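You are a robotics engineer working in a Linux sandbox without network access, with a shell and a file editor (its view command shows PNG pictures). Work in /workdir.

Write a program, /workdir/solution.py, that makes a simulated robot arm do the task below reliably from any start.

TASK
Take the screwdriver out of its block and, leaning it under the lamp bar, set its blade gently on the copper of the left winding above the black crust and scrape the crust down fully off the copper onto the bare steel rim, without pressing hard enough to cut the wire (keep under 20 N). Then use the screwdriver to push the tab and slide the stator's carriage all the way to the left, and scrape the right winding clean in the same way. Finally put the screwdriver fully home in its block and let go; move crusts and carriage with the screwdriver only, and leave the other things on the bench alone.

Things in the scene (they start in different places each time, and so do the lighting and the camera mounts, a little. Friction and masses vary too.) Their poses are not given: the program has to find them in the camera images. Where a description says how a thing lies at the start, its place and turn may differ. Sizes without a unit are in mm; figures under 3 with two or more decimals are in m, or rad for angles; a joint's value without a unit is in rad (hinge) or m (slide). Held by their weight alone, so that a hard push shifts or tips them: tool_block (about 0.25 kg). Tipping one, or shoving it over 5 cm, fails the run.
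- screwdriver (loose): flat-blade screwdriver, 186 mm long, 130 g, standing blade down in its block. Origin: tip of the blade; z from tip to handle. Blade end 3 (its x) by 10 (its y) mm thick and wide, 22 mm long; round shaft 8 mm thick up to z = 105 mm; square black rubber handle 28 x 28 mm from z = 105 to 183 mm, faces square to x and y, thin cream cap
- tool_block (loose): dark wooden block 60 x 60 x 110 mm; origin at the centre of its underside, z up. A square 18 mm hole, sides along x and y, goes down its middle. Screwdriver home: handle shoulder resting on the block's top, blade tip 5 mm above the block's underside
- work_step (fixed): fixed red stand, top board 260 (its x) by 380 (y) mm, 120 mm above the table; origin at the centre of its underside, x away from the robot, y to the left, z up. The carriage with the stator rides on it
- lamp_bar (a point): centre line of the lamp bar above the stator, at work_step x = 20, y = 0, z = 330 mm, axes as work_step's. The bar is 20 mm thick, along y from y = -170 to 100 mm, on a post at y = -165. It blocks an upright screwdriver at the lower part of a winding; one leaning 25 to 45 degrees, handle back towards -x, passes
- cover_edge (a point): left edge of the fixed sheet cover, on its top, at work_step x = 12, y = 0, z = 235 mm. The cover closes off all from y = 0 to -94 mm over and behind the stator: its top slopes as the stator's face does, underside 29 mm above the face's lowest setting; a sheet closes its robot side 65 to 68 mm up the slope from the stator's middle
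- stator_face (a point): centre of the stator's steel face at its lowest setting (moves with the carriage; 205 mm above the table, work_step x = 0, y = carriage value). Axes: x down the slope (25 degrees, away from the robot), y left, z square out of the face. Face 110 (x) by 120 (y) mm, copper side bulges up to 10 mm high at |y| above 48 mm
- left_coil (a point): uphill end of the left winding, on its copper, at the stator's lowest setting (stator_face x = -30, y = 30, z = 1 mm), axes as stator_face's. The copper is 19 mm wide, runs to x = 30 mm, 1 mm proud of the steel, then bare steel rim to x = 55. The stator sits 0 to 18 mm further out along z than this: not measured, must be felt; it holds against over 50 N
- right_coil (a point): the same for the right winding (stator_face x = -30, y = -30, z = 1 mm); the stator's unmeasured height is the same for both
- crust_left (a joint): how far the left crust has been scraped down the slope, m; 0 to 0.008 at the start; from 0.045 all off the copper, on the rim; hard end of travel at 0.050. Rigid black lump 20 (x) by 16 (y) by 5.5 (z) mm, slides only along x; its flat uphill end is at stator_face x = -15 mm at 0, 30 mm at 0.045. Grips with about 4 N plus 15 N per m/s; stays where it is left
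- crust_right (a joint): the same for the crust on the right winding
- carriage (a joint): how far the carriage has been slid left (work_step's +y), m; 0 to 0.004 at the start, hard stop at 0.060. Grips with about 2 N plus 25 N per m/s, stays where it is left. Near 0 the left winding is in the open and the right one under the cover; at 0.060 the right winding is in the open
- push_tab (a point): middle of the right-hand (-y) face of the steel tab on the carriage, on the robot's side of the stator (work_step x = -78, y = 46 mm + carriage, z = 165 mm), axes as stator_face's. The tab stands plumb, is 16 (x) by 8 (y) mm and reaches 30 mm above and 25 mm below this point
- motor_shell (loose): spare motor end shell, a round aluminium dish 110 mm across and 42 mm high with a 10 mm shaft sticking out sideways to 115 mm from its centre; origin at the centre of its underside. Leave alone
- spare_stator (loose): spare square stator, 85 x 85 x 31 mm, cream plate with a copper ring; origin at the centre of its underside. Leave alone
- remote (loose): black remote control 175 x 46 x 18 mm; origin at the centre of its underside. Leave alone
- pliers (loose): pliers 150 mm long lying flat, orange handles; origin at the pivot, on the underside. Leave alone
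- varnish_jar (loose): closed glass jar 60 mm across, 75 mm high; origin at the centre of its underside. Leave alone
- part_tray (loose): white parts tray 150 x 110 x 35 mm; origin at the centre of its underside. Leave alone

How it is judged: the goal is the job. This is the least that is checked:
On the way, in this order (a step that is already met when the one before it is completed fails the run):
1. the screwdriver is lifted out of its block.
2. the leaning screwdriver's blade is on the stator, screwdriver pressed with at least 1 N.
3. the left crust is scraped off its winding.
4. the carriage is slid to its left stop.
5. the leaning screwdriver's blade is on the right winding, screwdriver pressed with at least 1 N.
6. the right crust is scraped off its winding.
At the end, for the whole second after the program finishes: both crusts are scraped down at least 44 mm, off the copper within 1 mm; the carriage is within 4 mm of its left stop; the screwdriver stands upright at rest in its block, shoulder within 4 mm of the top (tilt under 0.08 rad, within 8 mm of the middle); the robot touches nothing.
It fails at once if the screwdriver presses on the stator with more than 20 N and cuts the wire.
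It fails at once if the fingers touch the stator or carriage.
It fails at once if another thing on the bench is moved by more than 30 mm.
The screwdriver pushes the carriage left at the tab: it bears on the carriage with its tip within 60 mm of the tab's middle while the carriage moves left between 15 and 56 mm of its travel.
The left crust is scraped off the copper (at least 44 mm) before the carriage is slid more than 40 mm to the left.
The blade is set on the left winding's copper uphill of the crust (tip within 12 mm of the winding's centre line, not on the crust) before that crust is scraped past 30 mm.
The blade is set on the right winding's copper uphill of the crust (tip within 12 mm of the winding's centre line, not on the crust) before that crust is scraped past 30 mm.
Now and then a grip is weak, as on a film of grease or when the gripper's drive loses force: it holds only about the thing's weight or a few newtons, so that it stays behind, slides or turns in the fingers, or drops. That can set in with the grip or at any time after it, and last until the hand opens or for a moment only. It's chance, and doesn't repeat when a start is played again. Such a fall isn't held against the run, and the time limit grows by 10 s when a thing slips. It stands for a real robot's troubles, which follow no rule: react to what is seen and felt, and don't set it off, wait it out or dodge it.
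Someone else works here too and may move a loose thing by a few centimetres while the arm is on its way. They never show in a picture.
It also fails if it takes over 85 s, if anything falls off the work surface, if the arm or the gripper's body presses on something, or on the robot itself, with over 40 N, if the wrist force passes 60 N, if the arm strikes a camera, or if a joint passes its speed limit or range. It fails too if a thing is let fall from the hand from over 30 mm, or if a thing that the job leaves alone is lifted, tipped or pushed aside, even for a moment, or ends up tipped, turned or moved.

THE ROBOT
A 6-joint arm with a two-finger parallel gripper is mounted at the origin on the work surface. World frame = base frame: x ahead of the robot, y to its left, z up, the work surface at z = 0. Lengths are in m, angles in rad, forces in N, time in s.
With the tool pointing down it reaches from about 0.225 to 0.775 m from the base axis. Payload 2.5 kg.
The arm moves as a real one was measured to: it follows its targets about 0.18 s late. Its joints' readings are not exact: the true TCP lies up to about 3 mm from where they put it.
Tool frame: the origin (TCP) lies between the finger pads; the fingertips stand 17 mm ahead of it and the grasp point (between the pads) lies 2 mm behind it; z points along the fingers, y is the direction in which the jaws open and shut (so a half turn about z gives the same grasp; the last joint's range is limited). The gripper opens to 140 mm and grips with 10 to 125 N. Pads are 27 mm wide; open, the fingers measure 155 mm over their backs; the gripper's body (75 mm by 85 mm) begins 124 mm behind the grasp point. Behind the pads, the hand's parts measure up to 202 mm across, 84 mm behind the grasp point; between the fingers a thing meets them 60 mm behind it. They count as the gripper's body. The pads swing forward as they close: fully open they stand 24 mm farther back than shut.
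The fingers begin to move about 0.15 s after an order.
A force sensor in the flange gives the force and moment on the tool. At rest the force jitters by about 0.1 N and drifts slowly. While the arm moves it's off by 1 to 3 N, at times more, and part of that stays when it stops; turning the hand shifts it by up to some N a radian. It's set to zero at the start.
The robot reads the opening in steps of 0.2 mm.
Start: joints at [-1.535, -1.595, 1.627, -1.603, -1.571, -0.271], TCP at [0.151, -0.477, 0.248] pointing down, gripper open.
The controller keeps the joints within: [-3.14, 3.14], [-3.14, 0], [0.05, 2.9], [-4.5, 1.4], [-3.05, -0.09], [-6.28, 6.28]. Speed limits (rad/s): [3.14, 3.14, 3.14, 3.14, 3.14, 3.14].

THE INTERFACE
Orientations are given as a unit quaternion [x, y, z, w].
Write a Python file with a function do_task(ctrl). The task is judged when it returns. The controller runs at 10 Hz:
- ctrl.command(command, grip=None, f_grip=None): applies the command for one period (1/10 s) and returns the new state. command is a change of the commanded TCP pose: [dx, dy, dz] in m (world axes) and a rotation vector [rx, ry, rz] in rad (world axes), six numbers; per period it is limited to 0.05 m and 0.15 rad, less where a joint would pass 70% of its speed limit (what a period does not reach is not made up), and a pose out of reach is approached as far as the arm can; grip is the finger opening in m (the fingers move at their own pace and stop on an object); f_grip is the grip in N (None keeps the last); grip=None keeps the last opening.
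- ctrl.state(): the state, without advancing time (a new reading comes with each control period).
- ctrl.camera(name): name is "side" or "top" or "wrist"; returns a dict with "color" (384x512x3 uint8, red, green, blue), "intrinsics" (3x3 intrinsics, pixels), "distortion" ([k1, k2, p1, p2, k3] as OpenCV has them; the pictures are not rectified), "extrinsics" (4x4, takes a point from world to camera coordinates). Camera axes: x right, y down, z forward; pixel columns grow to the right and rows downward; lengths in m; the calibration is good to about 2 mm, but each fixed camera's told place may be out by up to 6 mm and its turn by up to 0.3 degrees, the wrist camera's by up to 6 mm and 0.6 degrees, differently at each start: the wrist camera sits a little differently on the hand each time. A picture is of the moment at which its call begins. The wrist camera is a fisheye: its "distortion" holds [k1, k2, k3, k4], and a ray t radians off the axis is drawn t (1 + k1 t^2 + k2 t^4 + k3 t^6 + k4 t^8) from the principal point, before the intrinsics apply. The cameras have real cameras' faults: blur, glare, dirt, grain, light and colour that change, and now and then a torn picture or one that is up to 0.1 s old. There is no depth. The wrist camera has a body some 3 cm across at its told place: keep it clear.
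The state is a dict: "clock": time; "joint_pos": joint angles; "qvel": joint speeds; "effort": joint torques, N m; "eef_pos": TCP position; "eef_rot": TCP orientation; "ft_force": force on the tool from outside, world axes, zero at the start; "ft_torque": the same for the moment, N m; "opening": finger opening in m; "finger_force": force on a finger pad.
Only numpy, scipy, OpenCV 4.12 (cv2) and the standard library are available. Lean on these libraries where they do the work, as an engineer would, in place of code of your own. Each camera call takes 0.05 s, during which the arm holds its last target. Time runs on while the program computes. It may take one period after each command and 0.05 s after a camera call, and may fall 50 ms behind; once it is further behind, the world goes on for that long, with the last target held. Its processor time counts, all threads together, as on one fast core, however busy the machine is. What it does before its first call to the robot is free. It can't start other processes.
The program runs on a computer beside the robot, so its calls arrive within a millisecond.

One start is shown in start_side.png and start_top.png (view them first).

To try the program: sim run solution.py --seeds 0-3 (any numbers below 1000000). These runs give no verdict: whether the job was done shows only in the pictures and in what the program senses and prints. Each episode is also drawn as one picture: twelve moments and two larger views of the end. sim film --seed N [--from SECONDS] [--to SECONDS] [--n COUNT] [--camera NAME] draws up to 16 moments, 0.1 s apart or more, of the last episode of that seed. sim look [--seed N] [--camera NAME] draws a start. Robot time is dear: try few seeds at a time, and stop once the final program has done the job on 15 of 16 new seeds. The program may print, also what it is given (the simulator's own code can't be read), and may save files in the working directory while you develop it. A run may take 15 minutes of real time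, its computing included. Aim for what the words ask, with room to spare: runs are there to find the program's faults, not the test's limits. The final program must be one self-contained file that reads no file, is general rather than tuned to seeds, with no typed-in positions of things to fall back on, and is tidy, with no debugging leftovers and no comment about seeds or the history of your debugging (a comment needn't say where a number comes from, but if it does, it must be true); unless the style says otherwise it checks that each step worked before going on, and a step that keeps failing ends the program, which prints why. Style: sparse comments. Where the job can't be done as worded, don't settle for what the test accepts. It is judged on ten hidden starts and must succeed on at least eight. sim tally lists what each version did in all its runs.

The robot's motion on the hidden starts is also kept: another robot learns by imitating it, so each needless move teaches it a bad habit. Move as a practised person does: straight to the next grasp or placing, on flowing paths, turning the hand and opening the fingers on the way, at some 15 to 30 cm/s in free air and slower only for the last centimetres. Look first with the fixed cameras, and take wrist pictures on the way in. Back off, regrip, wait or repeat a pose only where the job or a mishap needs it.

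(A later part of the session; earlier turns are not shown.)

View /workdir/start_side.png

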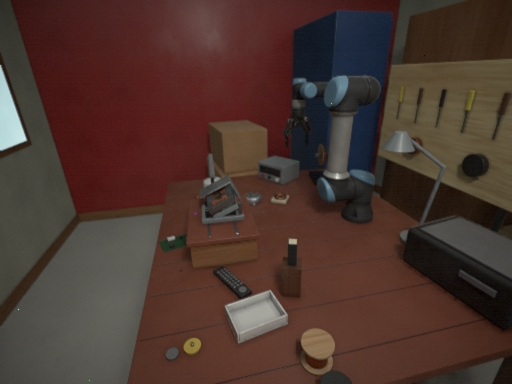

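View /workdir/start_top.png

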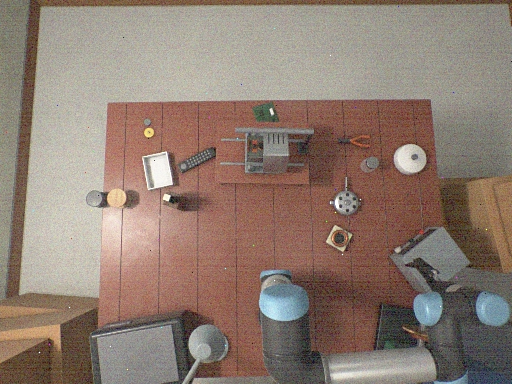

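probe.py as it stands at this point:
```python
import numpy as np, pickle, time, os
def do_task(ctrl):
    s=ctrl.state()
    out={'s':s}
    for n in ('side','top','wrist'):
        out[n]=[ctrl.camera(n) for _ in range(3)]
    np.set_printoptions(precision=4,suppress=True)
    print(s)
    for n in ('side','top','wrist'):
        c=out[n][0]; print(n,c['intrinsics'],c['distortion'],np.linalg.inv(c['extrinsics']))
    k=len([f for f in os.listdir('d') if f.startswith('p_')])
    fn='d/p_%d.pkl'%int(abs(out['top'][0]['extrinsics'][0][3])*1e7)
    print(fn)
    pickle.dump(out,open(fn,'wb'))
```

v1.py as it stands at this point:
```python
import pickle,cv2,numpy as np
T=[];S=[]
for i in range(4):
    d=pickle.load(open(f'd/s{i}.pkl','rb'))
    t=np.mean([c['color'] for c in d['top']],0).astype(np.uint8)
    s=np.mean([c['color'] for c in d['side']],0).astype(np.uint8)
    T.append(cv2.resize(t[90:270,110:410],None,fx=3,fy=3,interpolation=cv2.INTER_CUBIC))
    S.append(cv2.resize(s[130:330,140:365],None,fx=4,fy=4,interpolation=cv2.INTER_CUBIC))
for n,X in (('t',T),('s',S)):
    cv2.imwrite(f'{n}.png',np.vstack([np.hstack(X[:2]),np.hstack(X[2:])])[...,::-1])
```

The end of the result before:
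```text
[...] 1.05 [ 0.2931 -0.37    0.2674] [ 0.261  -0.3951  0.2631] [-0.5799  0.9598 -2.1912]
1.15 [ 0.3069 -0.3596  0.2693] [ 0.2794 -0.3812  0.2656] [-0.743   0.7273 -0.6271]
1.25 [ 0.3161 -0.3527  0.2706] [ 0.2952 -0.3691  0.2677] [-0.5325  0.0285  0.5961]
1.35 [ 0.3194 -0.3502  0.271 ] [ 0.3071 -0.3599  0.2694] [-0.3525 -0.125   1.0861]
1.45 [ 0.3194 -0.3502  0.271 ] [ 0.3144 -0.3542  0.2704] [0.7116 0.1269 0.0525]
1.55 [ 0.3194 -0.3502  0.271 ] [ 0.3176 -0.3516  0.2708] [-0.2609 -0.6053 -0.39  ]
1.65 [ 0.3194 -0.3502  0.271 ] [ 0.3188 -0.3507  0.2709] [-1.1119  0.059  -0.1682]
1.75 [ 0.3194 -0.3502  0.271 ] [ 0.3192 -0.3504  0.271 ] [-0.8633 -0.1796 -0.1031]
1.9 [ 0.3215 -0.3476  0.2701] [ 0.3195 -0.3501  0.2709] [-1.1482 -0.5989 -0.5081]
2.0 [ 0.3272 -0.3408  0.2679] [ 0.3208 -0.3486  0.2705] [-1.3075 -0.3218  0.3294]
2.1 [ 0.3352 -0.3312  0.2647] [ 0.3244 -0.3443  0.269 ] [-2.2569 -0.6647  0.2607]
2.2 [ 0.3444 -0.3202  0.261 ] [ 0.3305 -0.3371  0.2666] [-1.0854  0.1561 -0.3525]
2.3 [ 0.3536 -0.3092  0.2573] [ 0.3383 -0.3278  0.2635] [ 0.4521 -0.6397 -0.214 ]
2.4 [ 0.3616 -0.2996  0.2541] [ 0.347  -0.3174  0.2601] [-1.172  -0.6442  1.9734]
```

```bash
cd /workdir; cat > probe.py <<'E'
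import numpy as np, pickle
def do_task(ctrl):
    out={'s':ctrl.state()}
    for n in ('side','top'): out[n]=[ctrl.camera(n) for _ in range(2)]
    out['wrist']=[ctrl.camera('wrist')]
    fn='d/p_%d.pkl'%int(abs(out['top'][0]['extrinsics'][0][3])*1e7)
    print('FILE',fn); pickle.dump(out,open(fn,'wb'))
E
sim run probe.py --seeds 4-19 | awk '/^seed [0-9]+:/{s=$2+0} /FILE/{system("mv "$2" d/s"s".pkl")}'
cat > vision.py <<'E'
"""Scrape both stator windings with the screwdriver and put it back in its block.

A Kalman filter fits a box model of the scene to colour edges in the pictures; it also
estimates the cameras' mounting errors and how the screwdriver sits in the hand.
Every contact is made and kept by feel.
"""
from collections import namedtuple

import cv2
import numpy as np
from scipy.spatial.transform import Rotation

cv2.setNumThreads(1)
MM = 1e-3
X, Y, Z = np.eye(3)


class TaskError(Exception):
    """A step cannot be completed."""


# ---------------------------------------------------------------- geometry

def pose(position=(0, 0, 0), rotvec=(0, 0, 0)):
    matrix = np.eye(4)
    matrix[:3, :3] = cv2.Rodrigues(np.array(rotvec, float))[0]
    matrix[:3, 3] = position
    return matrix


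def apply(matrix, points):
    return np.asarray(points) @ matrix[:3, :3].T + matrix[:3, 3]


def local(matrix, points):
    return (np.asarray(points) - matrix[:3, 3]) @ matrix[:3, :3]


def turn_between(start, end):
    return Rotation.from_matrix(end[:3, :3] @ start[:3, :3].T).as_rotvec()


def unit(vectors):
    return vectors / (np.linalg.norm(vectors, axis=-1, keepdims=True) + 1e-12)


def limited(vector, length):
    return vector * min(1.0, length / (np.linalg.norm(vector) + 1e-12))


def grid(*axes):
    return np.stack(np.meshgrid(*axes, indexing="ij"), -1).reshape(-1, len(axes))


def hand_pose(state):
    return pose(state["eef_pos"], Rotation.from_quat(state["eef_rot"]).as_rotvec())


# ---------------------------------------------------------------- scene model

FLIP = pose(rotvec=np.pi * X)
FACE = pose(205 * MM * Z, np.radians(25) * Y)
DRIVER_LENGTH = 186 * MM
HOME_HEIGHT = 5 * MM
BLOCK_HEIGHT = 110 * MM
GRASP_HEIGHT = 146 * MM

# Rough redness and brightness: they only set the sign of the contrast expected at an edge.
RED, STEEL, BLACK, CREAM, WOOD = (1, .5), (0, .5), (0, 0), (.3, 2), (.45, .15)
DARK_HOLE, UNKNOWN = (.1, -.3), (np.nan, np.nan)

# Bounds are x, y and z ranges in mm; a round part names its axis.
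Part = namedtuple("Part", "frame colour bounds axis", defaults=[None])
BENCH_PARTS = [
    Part("stand", RED, (-130, 130, -190, 190, 105, 120)),
    Part("stand", UNKNOWN, (-125, 125, -185, 185, 0, 105)),
    *[Part("stand", STEEL, (x - 5, x + 5, -170, 170, 120, 122)) for x in (-50, 50)],
    Part("stand", STEEL, (10, 30, -170, 100, 320, 340), 1),
    Part("stand", BLACK, (12, 28, -173, -157, 126, 322), 2),
    Part("stand", BLACK, (-5, 45, -185, -145, 120, 126)),
    Part("cover", STEEL, (-68, 66, -94, 0, 29, 32)),
    Part("cover", STEEL, (-68, -65, -94, 0, -78, 32)),
    Part("cover", UNKNOWN, (-67, 66, -94, -91, -78, 29)),
    *[Part("cover", BLACK, (-15, 35, y - 1.7, y + 1.7, 32, 32.3)) for y in (-20, -38, -56, -74)],
    Part("carriage", STEEL, (-90, 74, -68, 68, 123, 140)),
    Part("carriage", STEEL, (-86, -70, 46, 54, 140, 195)),
    Part("stator", STEEL, (-55, 55, -60, 60, -28, 0)),
    Part("stator", UNKNOWN, (-19, 19, -17, 17, 0, 1)),
    *[Part("stator", RED, (-30, 30, y - 9.5, y + 9.5, 0, 1)) for y in (-30, 30)],
    *[Part("stator", UNKNOWN, (-38, 38, y - 5, y + 5, 0, 10), 0) for y in (-53, 53)],
    Part("left", BLACK, (-15, 5, 22, 38, 1, 6.5)),
    Part("right", BLACK, (-15, 5, -38, -22, 1, 6.5)),
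    Part("block", WOOD, (-30, 30, -30, 30, 0, 110)),
    Part("block", DARK_HOLE, (-9, 9, -9, 9, 110, 110.2)),
    Part("driver", CREAM, (-14, 14, -14, 14, 183, 186)),
    Part("driver", BLACK, (-14, 14, -14, 14, 105, 183)),
    Part("driver", STEEL, (-4, 4, -4, 4, 22, 105), 2),
    Part("driver", STEEL, (-1.5, 1.5, -5, 5, 0, 22)),
]


def hand_parts(opening):
    gap = opening / MM / 2
    parts = [Part("hand", UNKNOWN, (-40, 40, -110, 110, -260, -150)),
             Part("hand", UNKNOWN, (-24, 24, -110, 110, -150, -115))]
    for side in (-1, 1):
        pad = sorted((side * (gap + .5), side * (gap + 16)))
        links = sorted((side * (gap / 2 + 11), side * (gap / 2 + 68)))
        parts += [Part("hand", UNKNOWN, (-15, 15, *pad, -60, 19)),
                  Part("hand", UNKNOWN, (-22, 22, *links, -115, -40))]
    return parts


# The filter's unknowns, by group: prior deviation along (x, y, z) and about (x, y, z) the
# group's own axes. A zero leaves that motion out.
PRIORS = {
    "stand": (.008, .008, .0015, .002, .002, .03),
    "carriage": (0, .0015, 0, 0, 0, 0),
    "stator": (0, 0, .005, 0, 0, 0),
    "left": (.003, 0, 0, 0, 0, 0),
    "right": (.003, 0, 0, 0, 0, 0),
    "block": (.008, .008, .001, 0, 0, .15),
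    "seat": (.002, .002, 0, 0, 0, .1),
    "grip": (.0015, .0004, .0015, .004, .012, .01),
    "top": (.003, .003, .003, .003, .003, .003),
    "side": (.003, .003, .003, .003, .003, .003),
    "wrist": (.003, .003, .002, .006, .006, .006),
    "shake": (.0004, .0004, .0004, .001, .001, .001),
    "age": (.03, 0, 0, 0, 0, 0),
}


class Picture:
    def __init__(self, name, shot):
        self.name = name
        self.intrinsics = np.array(shot["intrinsics"])
        self.distortion = np.array(shot["distortion"])
        self.told_pose = np.linalg.inv(shot["extrinsics"])
        mix = np.float32([[1.4, -.7, -.7], [.33, .34, .33]])
        self.channels = cv2.GaussianBlur(cv2.transform(np.float32(shot["color"]), mix), (0, 0), .7)
        self.channels /= np.median(self.channels[100:240:4, 130:380:4, 1]) + 10

    def project(self, points):
        """Pixels of points in camera axes (far quicker than OpenCV's, which adds Jacobians)."""
        x, y, z = np.moveaxis(points, -1, 0)
        k = self.distortion
        radius = np.sqrt(x * x + y * y) + 1e-9
        if self.name == "wrist":
            angle = np.arctan2(radius, z)
            drawn = angle * np.polyval([*k[::-1], 1], np.minimum(angle, 1.6) ** 2)
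        else:
            slope = radius / np.maximum(z, 1e-3)
            drawn = slope * np.polyval([k[4], k[1], k[0], 1], np.minimum(slope, 1.2) ** 2)
        (fx, _, cx), (_, fy, cy) = self.intrinsics[:2]
        return np.stack([fx * x * drawn / radius + cx, fy * y * drawn / radius + cy], -1)

    def sample(self, pixels):
        flat = np.float32(pixels).reshape(len(pixels), -1, 2)
        values = cv2.remap(self.channels, flat, None, cv2.INTER_LINEAR, borderMode=cv2.BORDER_REPLICATE)
        return values.reshape(pixels.shape)

    def shows(self, pixels):
        half = np.array(self.channels.shape[1::-1]) / 2
        offset = pixels - half
        return (abs(offset) < half - 10).all(-1) & (np.linalg.norm(offset, axis=-1) < .85 * half[0])


Outline = namedtuple("Outline", "frame points normals contrast")


def part_box(part, frame, eye):
    """Pose and half sizes of a part; a round one becomes a flat strip that faces the eye."""
    bounds = np.reshape(part.bounds, (3, 2)) * MM
    half = (bounds[:, 1] - bounds[:, 0]) / 2
    box = frame.copy()
    box[:3, 3] = apply(frame, bounds.mean(1))
    if part.axis is not None:
        a, b = (part.axis + 1) % 3, (part.axis + 2) % 3
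        seen_from = local(box, eye)
        box = box @ pose(rotvec=np.eye(3)[part.axis] * np.arctan2(seen_from[b], seen_from[a]))
        half[a] = .1 * MM
    return box, half


def silhouette(half, eye, spacing):
    """Points on a box's silhouette, and the edges' directions there, in the box's axes."""
    points, directions = [np.empty((0, 3))], [np.empty((0, 3))]
    for axis, direction in enumerate((X, Y, Z)):
        a, b = (axis + 1) % 3, (axis + 2) % 3
        count = min(int(2 * half[axis] / spacing + .3), 12)
        for sa, sb in ((1, 1), (1, -1), (-1, 1), (-1, -1)):
            if count and (sa * eye[a] > half[a]) != (sb * eye[b] > half[b]):
                edge = np.empty((count, 3))
                edge[:, axis] = (2 * np.arange(1, count + 1) / (count + 1) - 1) * half[axis]
                edge[:, a], edge[:, b] = sa * half[a], sb * half[b]
                points.append(edge)
                directions.append(np.broadcast_to(direction, edge.shape))
    return np.vstack(points), np.vstack(directions)


def first_hit(boxes, eye, targets):
    """Index of the box that each ray from the eye meets first, or -1."""
    rays = np.float32(targets - eye).T
    nearest, index = np.full(len(targets), np.inf), np.full(len(targets), -1)
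    for i, (box, half) in enumerate(boxes):
        start = local(box, eye)
        inverse = 1 / (box[:3, :3].T @ rays + 1e-12)
        low, high = (-half - start)[:, None] * inverse, (half - start)[:, None] * inverse
        enter, leave = np.minimum(low, high).max(0), np.maximum(low, high).min(0)
        hit = (enter > 0) & (enter < leave) & (enter < nearest)
        nearest[hit], index[hit] = enter[hit], i
    return index


class Scene:
    """Estimates of where everything is, in the robot's own coordinates."""

    def __init__(self):
        self.slots, self.motions, deviations = {}, {}, []
        for name, prior in PRIORS.items():
            used = np.flatnonzero(prior)
            self.slots[name] = np.arange(len(used)) + len(deviations)
            self.motions[name] = np.eye(6)[used]
            deviations += [prior[i] for i in used]
        self.prior = np.array(deviations)
        self.mean, self.covariance = np.zeros(len(deviations)), np.diag(self.prior ** 2)
        self.hand, self.opening, self.held = np.eye(4), .14, False
        for name, middle in (("carriage", 2), ("stator", 9), ("left", 4), ("right", 4)):
            self.reset(name, middle * MM)

    def __getitem__(self, name):
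        return self.mean[self.slots[name]].squeeze()

    def reset(self, name, value, deviation=None):
        slots = self.slots[name]
        self.mean[slots] = value
        self.covariance[slots] = self.covariance[:, slots] = 0
        self.loosen(name, self.prior[slots] if deviation is None else deviation)

    def loosen(self, name, deviation):
        slots = self.slots[name]
        self.covariance[slots, slots] += np.square(deviation)

    def chain(self, frame):
        """Fixed transforms and groups of unknowns that lead from the world to a frame."""
        stator = ["stand", "carriage", FACE, "stator"]
        if frame == "driver":
            if self.held:
                return [*self.chain("hand"), FLIP, "grip", pose(-GRASP_HEIGHT * Z)]
            return ["block", "seat", pose(HOME_HEIGHT * Z)]
        return {"stand": ["stand"], "cover": ["stand", FACE], "carriage": ["stand", "carriage"],
                "stator": stator, "left": [*stator, "left"], "right": [*stator, "right"],
                "block": ["block"], "hand": [self.hand, "age", "shake"]}[frame]

    def follow(self, chain):
        """Pose at the end of a chain, and the world twist that each unknown gives it."""
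        matrix, twists = np.eye(4), np.zeros((6, len(self.mean)))
        for link in chain:
            if not isinstance(link, str):
                matrix = matrix @ link
                continue
            for slot, motion in zip(self.slots[link], self.motions[link]):
                slide, spin = motion.reshape(2, 3) @ matrix[:3, :3].T
                x, y, z = matrix[:3, 3]
                twists[:3, slot] = slide + np.array([[0, -z, y], [z, 0, -x], [-y, x, 0]]) @ spin
                twists[3:, slot] = spin
                if self.mean[slot]:
                    matrix = matrix @ pose(*(motion * self.mean[slot]).reshape(2, 3))
        return matrix, twists

    def frame(self, name):
        return self.follow(self.chain(name))[0]

    def camera(self, picture):
        if picture.name != "wrist":
            return self.follow([picture.told_pose, picture.name])
        return self.follow([*self.chain("hand"), np.linalg.inv(self.hand) @ picture.told_pose, "wrist"])

    def outline(self, picture, camera, frames):
        """The model's visible edges, with their outward normals in the picture."""
        parts = BENCH_PARTS + hand_parts(self.opening)
        eye, focal = camera[:3, 3], picture.intrinsics[0, 0]
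        boxes = [part_box(part, frames[part.frame][0], eye) for part in parts]
        rows = []
        for i, (box, half) in enumerate(boxes):
            seen_from = local(box, eye)
            points, directions = silhouette(half, seen_from, 3 * np.linalg.norm(seen_from) / focal)
            rows.append((np.full(len(points), i), apply(box, points),
                         points @ box[:3, :3].T, directions @ box[:3, :3].T))
        owner, points, spokes, directions = map(np.concatenate, zip(*rows))
        outward = unit(np.cross(points - eye, directions))
        outward *= np.sign((outward * spokes).sum(1))[:, None]
        pixel_size = np.linalg.norm(points - eye, axis=1, keepdims=True) / focal
        probes = np.vstack([points - outward * .05 * MM, points + outward * 1.5 * pixel_size])
        inside, outside = first_hit(boxes, eye, probes).reshape(2, -1)
        colours = np.array([part.colour for part in parts] + [RED])
        contrast = colours[owner] - colours[outside]
        pixels, along, out = picture.project(local(camera, [points, points + MM * directions,
                                                            points + MM * outward]))
        normals = unit((along - pixels)[:, ::-1] * (1, -1))
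        normals *= np.sign((normals * (out - pixels)).sum(1))[:, None]
        keep = (inside == owner) & (np.linalg.norm(contrast, axis=1) > .3) & picture.shows(pixels)
        names = np.array([part.frame for part in parts])[owner]
        return Outline(names[keep], points[keep], normals[keep], unit(contrast[keep]))

    def view(self, picture):
        camera, camera_twists = self.camera(picture)
        frames = {name: self.follow(self.chain(name)) for name in {"hand", *(p.frame for p in BENCH_PARTS)}}
        twists = {name: frame[1] - camera_twists for name, frame in frames.items()}
        return camera, twists, self.outline(picture, camera, frames)

    def update(self, picture, ignore=()):
        """Fit the model to a picture; returns, for each frame in view, the share of its edges found."""
        camera, twists, outline = self.view(picture)
        if len(outline.points) == 0:
            return {}
        nudged = outline.points + np.vstack([np.zeros(3), np.eye(3) * .1 * MM])[:, None]
        pixels, *moved = picture.project(local(camera, nudged))
        slope = ((moved - pixels) * outline.normals).sum(-1).T / (.1 * MM)
        wrenches = np.hstack([slope, np.cross(outline.points, slope)])
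        jacobian = np.zeros((len(pixels), len(self.mean)))
        members = {name: outline.frame == name for name in twists}
        for name, rows in members.items():
            jacobian[rows] = wrenches[rows] @ twists[name]
        offsets, strengths = edge_candidates(picture, pixels, outline)

        strengths[np.isin(outline.frame, ignore)] = 0
        step, covariance, found = self.solve(jacobian, offsets, strengths)
        shares = {name: found[rows].mean() for name, rows in members.items()
                  if rows.sum() >= 4 and name not in ignore}
        lost = [name for name, share in shares.items() if share < FOUND]
        if lost:
            strengths[np.isin(outline.frame, lost)] = 0
            step, covariance, found = self.solve(jacobian, offsets, strengths)
        self.mean += step
        self.covariance = covariance
        self.reset("age", 0)
        self.reset("shake", 0)
        return shares

    def solve(self, jacobian, offsets, strengths):
        """Kalman update that picks each point's edge anew while its gate narrows."""
        information = np.linalg.inv(self.covariance)
        spread = np.sqrt(((jacobian @ self.covariance) * jacobian).sum(1)) + 1
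        step, rows = np.zeros(len(self.mean)), np.arange(len(offsets))
        for widest in (6, 4, 3, 2, 1.5, 1, .8, .8):
            gate = np.minimum(spread, widest)[:, None]
            misses = offsets - (jacobian @ step)[:, None]
            merit = strengths / (1 + (misses / gate) ** 2 / 2) ** 2
            best = merit.argmax(1)
            weighted = jacobian.T * merit[rows, best] / EDGE_NOISE ** 2
            covariance = np.linalg.inv(information + weighted @ jacobian)
            step = covariance @ weighted @ offsets[rows, best]
        found = (abs(misses[rows, best]) < 1.2) & (strengths[rows, best] > 0)
        return step, (covariance + covariance.T) / 2, found


FOUND = .4
EDGE_NOISE = .8


def edge_candidates(picture, pixels, outline):
    """The strongest few edges of the expected sign along each normal: offsets in pixels, strengths."""
    reach = np.arange(-11, 12)
    normals = outline.normals[:, None, None]
    band = (pixels[:, None, None] + normals * reach[:, None, None]
            + normals[..., ::-1] * (1, -1) * np.array([[-1], [0], [1]]))
    profile = (picture.sample(band).mean(2) * outline.contrast[:, None]).sum(-1)
    fall = (profile[:, :-2] - profile[:, 2:]) / 2
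    before, here, after = fall[:, :-2], fall[:, 1:-1], fall[:, 2:]
    peak = (here >= before) & (here > after) & (here > .03)
    offsets = reach[2:-2] + peak * (after - before) / np.maximum(2 * (2 * here - before - after), 1e-6)
    strengths = peak * here ** 2 / (here ** 2 + .1 ** 2)
    order = np.argsort(-strengths, axis=1)[:, :3]
    return np.take_along_axis(offsets, order, 1), np.take_along_axis(strengths, order, 1)


# ---------------------------------------------------------------- searching

def place(points, places):
    """Model points set at each (x, y, yaw) on the bench."""
    x, y, yaw = places.T[:, :, None]
    px, py, pz = np.asarray(points).T
    cos, sin = np.cos(yaw), np.sin(yaw)
    return np.stack(np.broadcast_arrays(x + cos * px - sin * py, y + sin * px + cos * py, pz), -1)


def best_place(score, places, steps, rounds=3):
    """Coarse-to-fine search over (x, y, yaw)."""
    around = grid(*[(-1, 0, 1)] * 3) * steps
    for level in range(1, rounds + 1):
        leaders = places[np.argsort(-score(places))[:10]]
        places = (leaders[:, None] + around / 2 ** level).reshape(-1, 3)
    scores = score(places)
    return places[scores.argmax()], scores.max()


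def find_stand(scene, top):
    """Look from above for grey rails, bar and cover on red."""
    camera = scene.camera(top)[0]
    rail_y, bar_y = (-125, 90, 115, 140, 165), (-160, -135, -110, 75, 95)
    grey = np.vstack([grid((-50, 50), rail_y, [121]), grid([20], bar_y, [330]),
                      grid((-70, -30, 10), (-80, -40, 0, 50), [220])]) * MM
    red = np.vstack([grid((-75, -25, 75), rail_y, [121]), grid((-50, 50), [190], [121]),
                     grid([-118], range(-120, 121, 40), [121])]) * MM

    def score(places):
        on_red, on_grey = (top.sample(top.project(local(camera, place(points, places))))[..., 0]
                           .clip(0, .6).mean(1) for points in (red, grey))
        return on_red - on_grey

    places = grid(np.arange(.45, .8, .015), np.arange(-.25, .25, .015), np.arange(-.6, .61, .12))
    return best_place(score, places, (.015, .015, .12))


def find_cap(scene, pictures, places):
    """The place (x, y) that looks most like a small cream cap on a black handle."""
    places = np.c_[places, np.zeros(len(places))]
    top = HOME_HEIGHT + DRIVER_LENGTH
    angles = np.arange(10) * np.pi / 5
    ring = np.c_[.027 * np.cos(angles), .027 * np.sin(angles), np.full(10, top)]
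    cap = grid((-.006, .006), (-.006, .006), [top])
    handle = grid([0], [0], (.12, .135, .15))
    cameras = [scene.camera(picture)[0] for picture in pictures]

    def look(i, points, places):
        return pictures[i].sample(pictures[i].project(local(cameras[i], place(points, places))))

    def score(places):
        total = 0
        for i, picture in enumerate(pictures):
            bright = look(i, cap, places)[..., 1]
            if picture.name == "side":
                lit, dark = bright.mean(1), abs(look(i, handle, places)).sum(-1).mean(1)
            else:
                lit, dark = bright.min(1), np.sort(look(i, ring, places)[..., 1])[:, -3]
            total += np.maximum((lit - dark) / (lit + dark + .3), -.1)
        return total / len(pictures)

    rough = np.vstack([look(0, np.vstack([top * Z, ring[::2]]), part)[..., 1]
                       for part in np.array_split(places, 4)])
    likely = np.argsort(np.sort(rough[:, 1:])[:, -2] - rough[:, 0])[:600]
    found, merit = best_place(score, places[likely], (.006, .006, 0), rounds=2)
    return found[:2], merit


def find_outline(scene, pictures, frames, reach, turn):
    """Slide and turn the block's outline over the pictures; returns its best (x, y, yaw)."""
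    x, y, height, yaw = scene["block"]
    block = scene.frame("block")
    views = []
    for picture in pictures:
        camera, _, outline = scene.view(picture)
        rows = np.flatnonzero(np.isin(outline.frame, frames))
        rows = rows[::len(rows) // 40 + 1]
        if len(rows):
            points = outline.points[rows]
            size = np.linalg.norm(points - camera[:3, 3], axis=1, keepdims=True) / picture.intrinsics[0, 0]
            across = outline.normals[rows] @ camera[:3, :2].T * size * 1.5
            pairs = local(block, np.vstack([points - across, points + across])) + height * Z
            views.append((picture, camera, pairs, outline.contrast[rows]))

    def score(places):
        total = np.zeros(len(places))
        for picture, camera, pairs, contrast in views:
            inner, outer = np.split(picture.sample(picture.project(local(camera, place(pairs, places)))), 2, 1)
            total += np.tanh(((inner - outer) * contrast).sum(-1) / .25).mean(1) / len(views)
        return total

    shifts = np.arange(-reach, reach + MM, .005)
    return best_place(score, grid(x + shifts, y + shifts, yaw + np.arange(-turn, turn + .01, .25)),
                      (.005, .005, .25))


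def survey(scene, top, side):
    (x, y, yaw), merit = find_stand(scene, top)
    scene.reset("stand", (x, y, 0, 0, 0, yaw))
    places = grid(np.arange(.15, .78, .006), np.arange(-.6, .6, .006))
    on_stand = (abs(local(scene.frame("stand"), np.c_[places, places[:, 0] * 0])) < (.15, .21, 1)).all(1)
    (x, y), cap_merit = find_cap(scene, [top, side], places[~on_stand])
    scene.reset("block", (x, y, 0, 0))
    (x, y, yaw), m3 = find_outline(scene, [top, side], ["block", "driver"], .005, .75)
    scene.reset("block", (x, y, 0, yaw))
    return merit, cap_merit, m3, scene.update(top), scene.update(side)
E
cat > dv.py <<'E'
import numpy as np,cv2
def overlay(V,sc,pic,color,center=None,half=60,z=4):
    cam,_,o=sc.view(pic);px=pic.project(V.local(cam,o.points))
    c=pic.project(V.local(cam,np.array(center))).astype(int)
    x0=int(np.clip(c[0]-half,0,512-2*half));y0=int(np.clip(c[1]-half,0,384-2*half))
    im=cv2.resize(color[y0:y0+2*half,x0:x0+2*half],None,fx=z,fy=z,interpolation=cv2.INTER_CUBIC)[...,::-1].copy()
    for p in (px-(x0,y0)+.5)*z-.5: cv2.circle(im,tuple(np.round(p).astype(int).tolist()),1,(0,255,0),-1)
    return im
def sheet(I,n,fn='w.png'):
    I=list(I)
    while len(I)%n:I.append(I[0]*0)
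    cv2.imwrite(fn,np.vstack([np.hstack(I[i:i+n]) for i in range(0,len(I),n)]))
def fs(d): return ' '.join(f'{k[:4]}={v:.2f}' for k,v in sorted(d.items()))
np.set_printoptions(precision=4,suppress=True,linewidth=200)
E
cat > t1.py <<'E'
import vision as V,pickle,time
from dv import *
I=[]
for i in range(20):
    d=pickle.load(open(f'd/s{i}.pkl','rb'));sc=V.Scene();sc.hand=V.hand_pose(d['s'])
    t=time.process_time();top,side=V.Picture('top',d['top'][0]),V.Picture('side',d['side'][0])
    r=V.survey(sc,top,side);print(i,'%.2f'%(time.process_time()-t),np.round(r[:3],2),sc['stand'][[0,1,5]],sc['block'],sc['seat'][2].round(2),fs(r[3]),'|',fs(r[4]))
    I.append(np.hstack([overlay(V,sc,top,d['top'][0]['color'],V.apply(sc.frame('stand'),[0,0,.2]),60,2),np.vstack([overlay(V,sc,p,d[p.name][0]['color'],V.apply(sc.frame('block'),[0,0,.12]),30,2) for p in (top,side)])]))
sheet(I,5)
E
export OMP_NUM_THREADS=1 OPENBLAS_NUM_THREADS=1; python3 t1.py
```

View /workdir/w.png

```text
0 0.07 [0.41 0.4  0.58] [ 0.6045 -0.0524 -0.2128] [ 0.4247 -0.3109 -0.      0.1861] 0.01 bloc=0.76 carr=1.00 cove=0.78 driv=1.00 left=0.75 stan=1.00 stat=0.91 | bloc=0.82 carr=0.89 cove=0.60 driv=0.77 stan=0.92 stat=0.50
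1 0.06 [0.35 0.35 0.77] [0.6508 0.0398 0.1932] [ 0.5389 -0.3389 -0.     -0.0887] -0.04 bloc=0.79 carr=0.73 cove=0.43 driv=0.83 left=1.00 stan=0.91 stat=0.88 | bloc=1.00 carr=0.79 cove=0.60 driv=1.00 stan=0.90 stat=0.64
2 0.07 [0.4  0.32 0.5 ] [ 0.6397 -0.0104 -0.1776] [ 0.4399 -0.2411  0.0001  0.0944] -0.03 bloc=0.37 carr=1.00 cove=0.82 driv=0.38 left=0.75 stan=0.90 stat=1.00 | bloc=0.93 carr=0.84 cove=0.53 driv=0.95 stan=0.92 stat=0.77
3 0.06 [0.41 0.39 0.55] [0.5851 0.0577 0.0369] [ 0.3988 -0.2868  0.0002 -0.2496] 0.01 bloc=0.69 carr=1.00 cove=0.91 driv=0.88 left=1.00 stan=0.88 stat=0.47 | bloc=0.56 carr=0.94 cove=0.82 driv=0.91 stan=0.89 stat=0.74
4 0.06 [0.42 0.19 0.47] [ 0.5265 -0.0049 -0.1855] [ 0.4068 -0.2966  0.0001  0.0334] -0.01 bloc=0.17 carr=1.00 cove=0.86 driv=0.42 left=0.50 stan=0.86 stat=0.56 | carr=0.97 cove=0.47 driv=0.78 stan=0.90 stat=0.62
5 0.07 [0.39 0.31 0.76] [ 0.6627 -0.0401 -0.098 ] [ 0.3487  0.3949  0.0001 -0.3861] -0.06 bloc=0.79 carr=0.91 cove=0.70 driv=0.71 left=0.50 stan=0.86 stat=0.88 | bloc=0.78 carr=0.78 cove=0.68 driv=0.94 stan=0.92 stat=0.77
6 0.07 [0.41 0.34 0.68] [ 0.6376 -0.0248 -0.053 ] [ 0.4455  0.3112 -0.0002 -0.1701] -0.02 bloc=0.86 carr=1.00 cove=0.95 driv=0.46 left=1.00 stan=0.93 stat=0.90 | bloc=0.75 carr=0.97 cove=0.48 driv=1.00 stan=0.87 stat=0.81
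7 0.07 [0.37 0.41 0.46] [ 0.5813  0.1116 -0.118 ] [ 0.3895 -0.4034  0.      0.2088] 0.02 bloc=0.97 carr=1.00 cove=0.89 driv=0.83 left=0.50 stan=0.91 stat=0.68 | bloc=0.57 carr=1.00 cove=0.94 driv=0.64 stan=0.94 stat=0.81
8 0.07 [0.39 0.37 0.86] [ 0.6735 -0.0611  0.1251] [ 0.3666  0.4515  0.0003 -0.1124] -0.06 bloc=0.83 carr=1.00 cove=0.81 driv=0.86 left=0.50 stan=0.96 stat=0.88 | bloc=0.92 carr=0.97 cove=0.80 driv=1.00 stan=0.88 stat=0.64
9 0.07 [0.41 0.29 0.77] [0.5013 0.0917 0.1233] [0.4417 0.3994 0.0001 0.2633] 0.01 bloc=0.86 carr=0.78 cove=0.66 driv=0.96 left=1.00 stan=0.96 stat=0.72 | bloc=1.00 carr=0.81 cove=0.38 driv=1.00 stan=0.80 stat=0.79
10 0.07 [0.44 0.27 0.62] [ 0.5921  0.0247 -0.1551] [ 0.533  -0.2598  0.0001  0.4813] -0.01 bloc=0.17 carr=1.00 cove=0.86 driv=0.86 left=0.50 stan=0.93 stat=0.63 | carr=0.97 cove=0.55 driv=1.00 stan=0.91 stat=0.80
11 0.07 [0.27 0.24 0.53] [ 0.5361  0.0946 -0.2021] [ 0.3243  0.2928  0.0001 -0.2954] -0.05 bloc=0.78 carr=0.87 cove=0.78 driv=0.88 left=0.75 stan=0.83 stat=0.56 | bloc=0.88 carr=0.94 cove=0.66 driv=0.96 stan=0.93 stat=0.53
12 0.07 [0.44 0.32 0.63] [ 0.4755  0.1013 -0.1403] [ 0.5    -0.3503 -0.     -0.1904] -0.04 bloc=0.79 carr=0.60 cove=0.69 driv=0.96 left=1.00 stan=0.91 stat=0.62 | bloc=0.93 carr=1.00 cove=0.64 driv=1.00 stan=0.81 stat=0.75
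13 0.07 [0.39 0.12 0.6 ] [ 0.653   0.0233 -0.1036] [ 0.5867 -0.2894  0.0001 -0.4154] 0.0 bloc=0.41 carr=0.70 cove=0.80 driv=0.92 left=0.75 stan=0.88 stat=0.63 | carr=0.97 cove=0.48 driv=1.00 stan=0.94 stat=0.69
14 0.07 [0.43 0.35 0.67] [ 0.5182 -0.0862  0.162 ] [0.5391 0.4092 0.0001 0.1956] -0.04 bloc=0.71 carr=0.79 cove=0.67 driv=1.00 left=1.00 stan=0.94 stat=0.88 | bloc=0.88 carr=0.81 cove=0.59 driv=0.97 stan=0.89 stat=0.77
15 0.06 [0.44 0.43 0.71] [ 0.4841  0.0531 -0.1979] [ 0.4483  0.3177  0.     -0.118 ] -0.04 bloc=0.79 carr=0.87 cove=0.66 driv=0.92 left=1.00 stan=0.92 stat=0.67 | bloc=0.54 carr=0.94 cove=0.41 driv=0.96 stan=0.79 stat=0.56
16 0.06 [0.35 0.15 0.6 ] [ 0.6324 -0.0043 -0.0668] [ 0.5437 -0.315   0.0001  0.3278] -0.02 bloc=0.66 carr=0.78 cove=0.77 driv=0.71 left=0.75 stan=0.91 stat=0.47 | carr=0.91 cove=0.40 driv=0.89 stan=0.95 stat=0.81
17 0.07 [0.46 0.35 0.69] [ 0.6007 -0.1101 -0.0583] [0.4678 0.3427 0.0002 0.0446] -0.05 bloc=0.74 carr=1.00 cove=0.96 driv=0.92 left=0.50 stan=0.98 stat=1.00 | bloc=0.92 carr=0.91 cove=0.60 driv=1.00 stan=0.84 stat=0.59
18 0.06 [0.39 0.3  0.73] [ 0.6119  0.0678 -0.1844] [0.4002 0.4119 0.0003 0.0466] -0.02 bloc=0.72 carr=0.56 cove=0.72 driv=0.96 left=1.00 stan=0.93 stat=0.65 | bloc=0.67 carr=0.90 cove=0.58 driv=1.00 stan=0.88 stat=0.86
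19 0.06 [0.41 0.4  0.75] [ 0.6489  0.0344 -0.1898] [0.5347 0.3452 0.0001 0.0192] -0.06 bloc=0.83 carr=1.00 cove=0.94 driv=1.00 left=0.50 stan=0.93 stat=0.89 | bloc=0.97 carr=0.88 cove=0.60 driv=1.00 stan=0.88 stat=0.87
```

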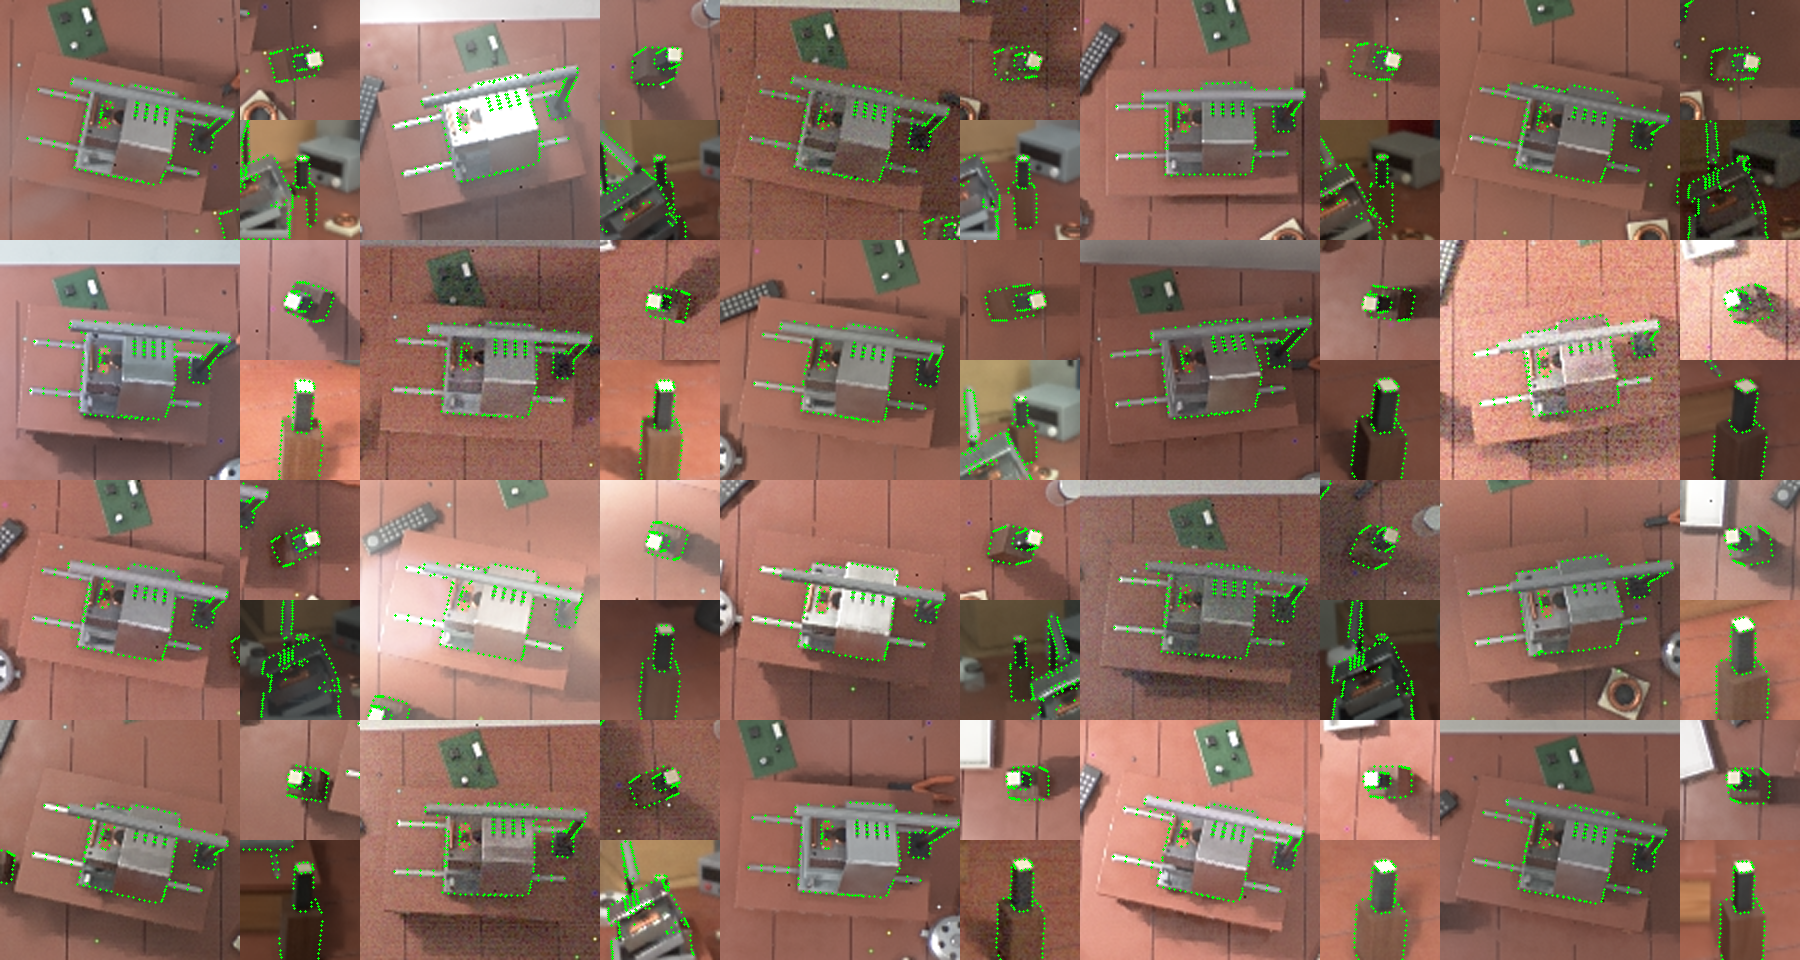

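```bash
cd /workdir; cat > t2.py <<'E'
import vision as V,pickle,time
from dv import *
p,l=pickle.load(open('d/survey.pkl','rb'))
sc=V.Scene();sc.hand=V.hand_pose(p[0]['s']);sc.motions['age']=np.zeros((1,6))
V.survey(sc,V.Picture('top',p[0]),V.Picture('side',p[1]));I=[]
for k,c in enumerate(p[2:],2):
    sc.hand=V.hand_pose(c['s']);sc.loosen('stand',(.0007,)*3+(.001,)*3);sc.loosen('block',(.0007,)*4)
    t=time.process_time();pic=V.Picture('wrist',c);r=sc.update(pic)
    print(k,'%.3f'%(time.process_time()-t),*[(sc[n]*1000).round(1) for n in ('stand','block','seat','wrist','stator','carriage','left')],fs(r))
    if k in (9,10,11,13):I.append(overlay(V,sc,pic,c['color'],V.apply(sc.frame('stand'),[-.03,0,.2]),80,4))
    if k in (4,6):I.append(overlay(V,sc,pic,c['color'],V.apply(sc.frame('block'),[0,0,.12]),40,8))
sheet(I,3)
E
export OMP_NUM_THREADS=1 OPENBLAS_NUM_THREADS=1; python3 t2.py
```

View /workdir/w.png

```text
2 0.006 [585.   57.7   0.2  -0.2  -0.4  37.4] [ 398.6 -287.2    0.2 -250.9] [ 0.  -0.4 11.8] [0. 0. 0. 0. 0. 0.] 12.9 2.9 3.4 
3 0.008 [583.6  61.1   1.   -0.   -0.1  35.8] [ 398.4 -286.5   -0.6 -249.8] [-0.6  1.  75.8] [ 0.9 -2.2 -0.8  3.5  1.   6.3] 12.8 2.6 3.4 bloc=0.80 carr=0.50 cove=0.54 driv=0.77 stan=0.91
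4 0.009 [585.   61.5   1.7   0.7   0.7  35.3] [ 400.4 -286.1   -0.9 -254.8] [-0.4  0.1 64.7] [-1.  -3.2 -0.8  2.8  1.7  7. ] 12.1 2.6 3.6 bloc=0.68 carr=0.80 cove=0.62 driv=0.73 stan=0.98 stat=0.45
5 0.009 [585.5  61.2   1.9   1.3   1.2  35.5] [ 400.1 -286.7   -1.8 -258.4] [-0.4 -0.1 66.5] [-1.3 -3.7 -1.5  1.9  3.2  7.8] 11.9 2.6 3.6 bloc=0.61 carr=0.38 cove=0.49 driv=0.68 stan=0.98 stat=0.50
6 0.008 [582.7  62.8   0.8   1.3   1.3  34.6] [ 397.3 -287.2   -1.2 -257.8] [ 0.1  0.2 45.9] [-1.8 -1.  -1.5  1.1  6.4 10.5] 11.9 2.6 3.7 bloc=0.42 carr=1.00 driv=0.65 stan=0.96
7 0.008 [582.7  60.5   0.2   1.7  -0.5  35.5] [ 397.1 -287.1   -1.2 -259.6] [ 0.1  0.1 48.3] [-1.5 -1.  -1.   0.3  4.5 12.7] 11.9 2.3 3.3 bloc=0.50 carr=0.91 cove=0.94 driv=1.00 left=0.42 stan=0.91 stat=0.96
8 0.008 [583.   58.3   0.9   0.8  -0.9  35. ] [ 397.  -287.1   -1.3 -262. ] [ 0.1  0.  48.7] [-1.  -0.8 -0.7  0.6  3.1 15.7] 12.2 2.3 3.2 carr=1.00 cove=0.86 left=0.67 stan=0.79 stat=0.80
9 0.008 [583.1  57.4   1.4  -0.5  -1.4  35.6] [ 396.9 -287.1   -1.3 -262.9] [ 0.1  0.  48.9] [-1.  -0.7 -0.6  0.8  3.  16.6] 12.4 2.5 3.5 carr=1.00 cove=0.87 left=0.62 stan=0.82 stat=0.88
10 0.009 [584.4  57.6   0.4   0.8   1.4  36.2] [ 398.  -288.4   -0.4 -263.3] [ 0.  -0.1 43.3] [-0.4 -0.6  0.9  1.9  1.2 18.1] 12.5 2.6 3.2 bloc=0.60 carr=1.00 cove=0.96 driv=1.00 left=0.56 stan=0.84 stat=0.91
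11 0.009 [584.6  57.7  -0.    0.8   1.4  36.4] [ 398.2 -288.6    0.1 -264.2] [ 0.  -0.1 47.7] [-0.4 -0.6  0.8  1.9  1.3 18.3] 12.5 2.6 3.1 bloc=1.00 carr=0.83 cove=0.90 driv=1.00 left=0.75 stan=0.92 stat=0.88
12 0.009 [584.5  57.6  -0.8   0.4   1.4  35.7] [ 397.8 -288.7   -0.7 -264.7] [ 0.  -0.1 47.4] [-0.3 -0.7  1.2  1.7  1.  18.6] 12.5 2.6 3.2 carr=0.81 cove=0.67 driv=1.00 left=0.56 stan=0.79 stat=0.78
13 0.008 [584.9  56.   -0.1   0.9   2.1  35.4] [ 397.9 -289.2    0.  -266.2] [ 0.1 -0.1 51.2] [ 0.1 -0.8  1.3  0.8  0.9 19. ] 12.4 2.6 3.2 bloc=0.98 carr=0.97 cove=0.95 driv=1.00 left=0.88 stan=0.76 stat=0.89
14 0.009 [584.8  56.1   1.6   0.4   1.5  36.9] [ 398.4 -290.     0.6 -267.6] [ 0.1 -0.1 52.3] [-0.1 -0.6  1.1  0.9  1.8 18.4] 12.4 2.6 3.3 bloc=0.93 carr=0.95 cove=0.50 driv=0.88 righ=0.60 stan=0.88 stat=0.79
15 0.008 [585.2  56.5   1.8   0.3   1.7  38.3] [ 398.9 -290.3    1.  -266.8] [ 0.1 -0.1 51.1] [-0.2 -0.6  1.1  0.9  2.3 17.9] 12.4 2.6 3.3 bloc=0.80 carr=0.71 cove=0.63 driv=0.67 stan=0.81 stat=1.00
```

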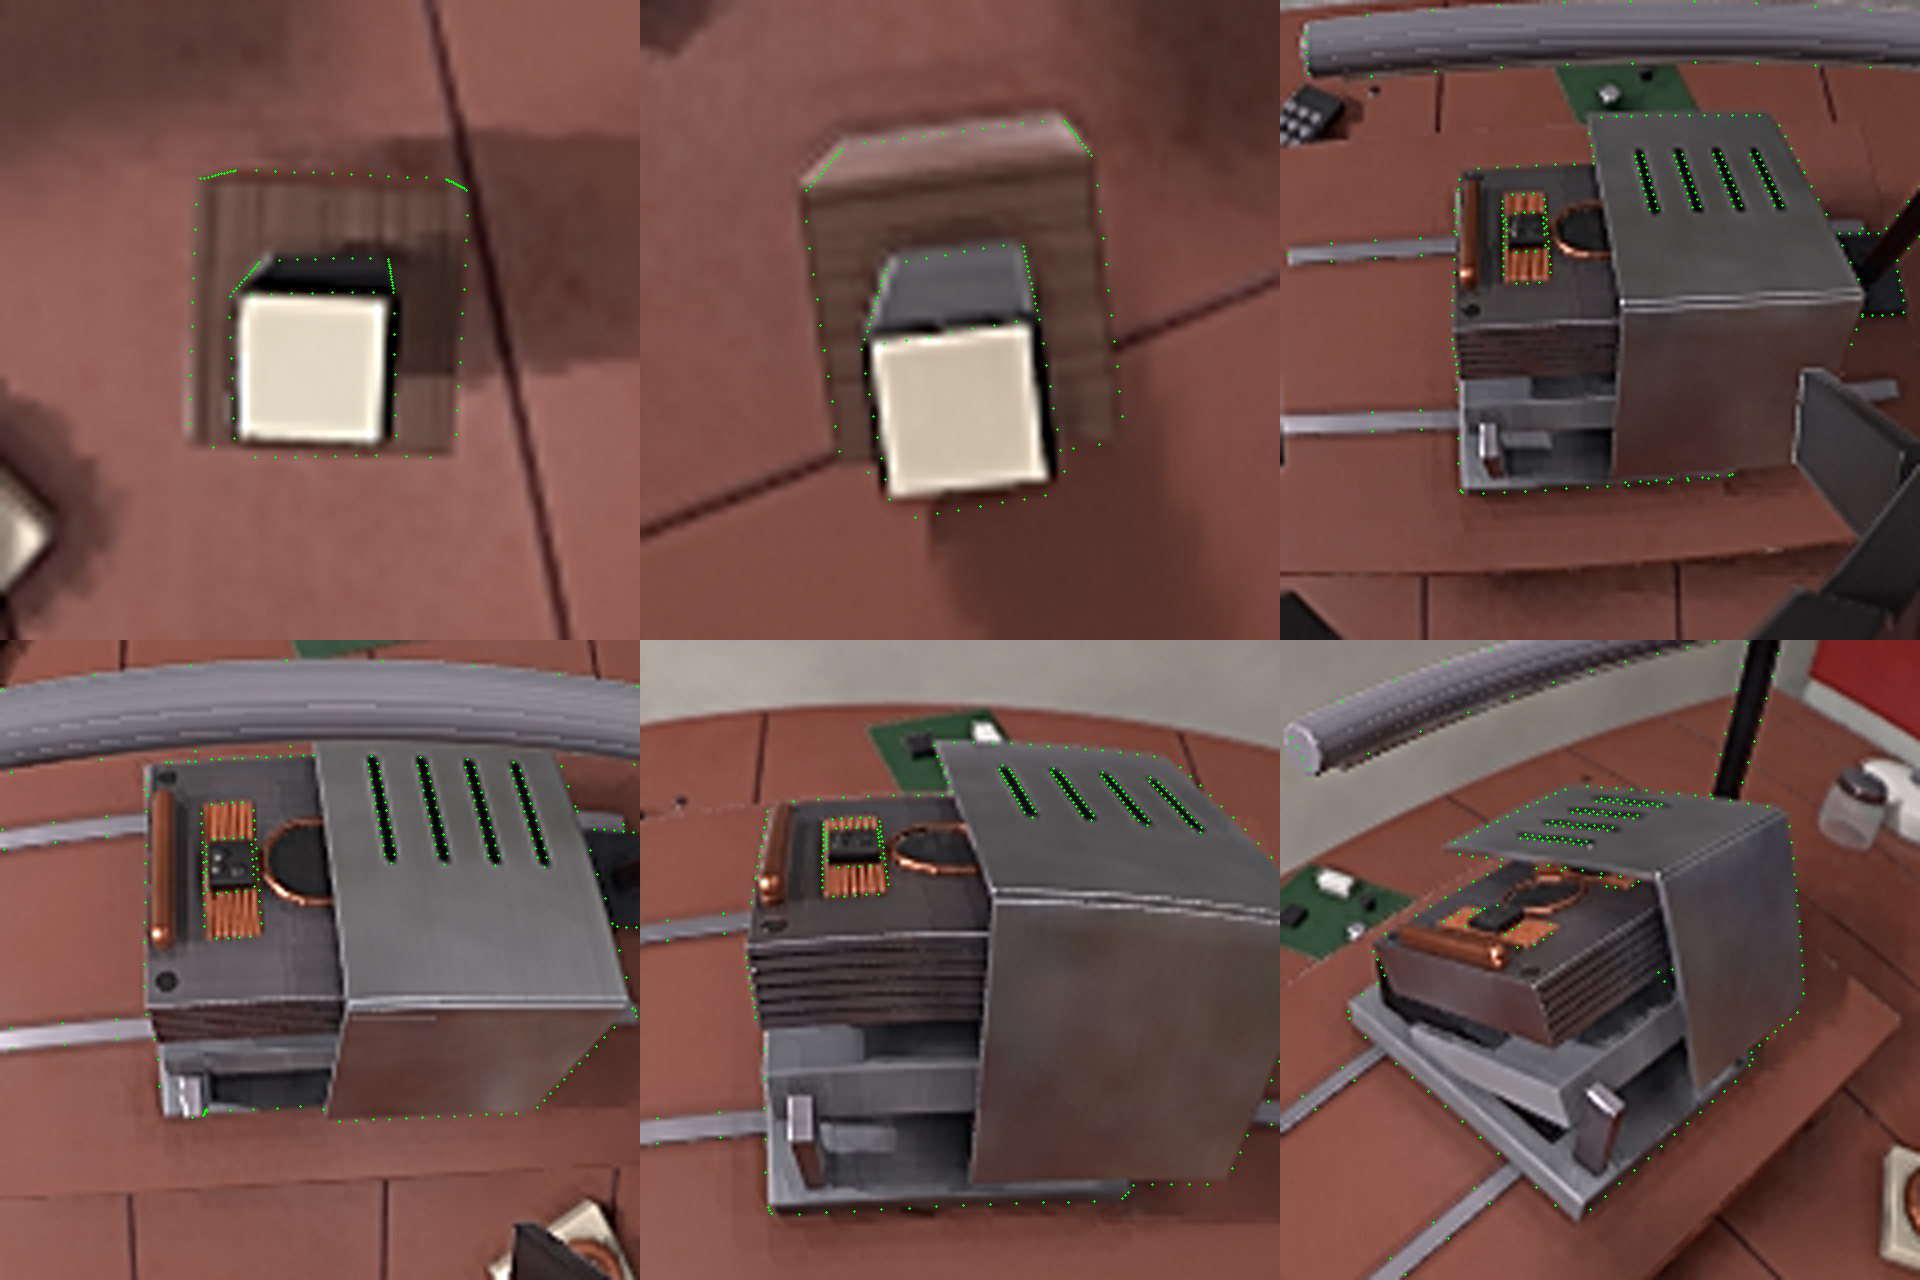

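```bash
cd /workdir; cat >> t2.py <<'E'
from scipy.optimize import least_squares
off={9:(188,102,0,0),10:(191,50,680,0),11:(194,13,1360,0),13:(205,11,0,680),14:(170,33,680,680),15:(170,57,1360,680)}
for n,O in dict(up={11:(1495,452),13:(295,1160),14:(1110,1113),15:(1783,1068)},lo={11:(1497,500),14:(1122,1150),15:(1795,1110)},tab={9:(219,457),10:(879,470),11:(1527,492),13:(336,1162),14:(1145,1096)}).items():
    C={}
    for k in O: sc.hand=V.hand_pose(p[k]['s']);pic=V.Picture('wrist',p[k]);C[k]=pic,sc.camera(pic)[0]
    S=sc.frame('stand')
    r=least_squares(lambda P:np.concatenate([C[k][0].project(V.local(C[k][1],V.apply(S,P)))-((np.array(uv)-off[k][2:]+.5)/4-.5+off[k][:2]) for k,uv in O.items()]),[0,0,.2])
    print(n,r.x*1000,V.local(V.FACE,r.x)*1000,r.fun)
M=V.pose(rotvec=np.pi*V.Z)
for q,d,a,al in zip(p[13]['s']['joint_pos'],(.1625,0,0,.1333,.0997,.0996),(0,-.425,-.3922,0,0,0),(1,0,0,1,-1,0)):
    M=M@V.pose(d*V.Z,q*V.Z)@V.pose(a*V.X,al*np.pi/2*V.X)
print(np.linalg.inv(M)@V.hand_pose(p[13]['s']))
E
python3 t2.py | tail -7
```

```text
up [-63.6215  63.0374 194.2962] [-53.1371  63.0374 -36.5885] [-0.0244  0.9224 -1.1007 -2.0311  0.1139 -0.5456  0.9166  1.1796]
lo [-69.6147  64.6464 176.081 ] [-50.8706  64.6464 -55.6299] [ 0.1713 -1.1364  0.1686 -0.3845  1.2356  0.9486]
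tab [-76.963   53.2914 194.5769] [-65.3472  53.2914 -41.9725] [ 0.042   0.8323 -0.1758  1.3823  0.2252  0.2663 -0.9526 -0.7898 -1.4006  0.0218]
[[ 0.      1.     -0.     -0.0003]
 [-1.      0.     -0.      0.0003]
 [-0.      0.      1.      0.2264]
 [ 0.      0.      0.      1.    ]]
```

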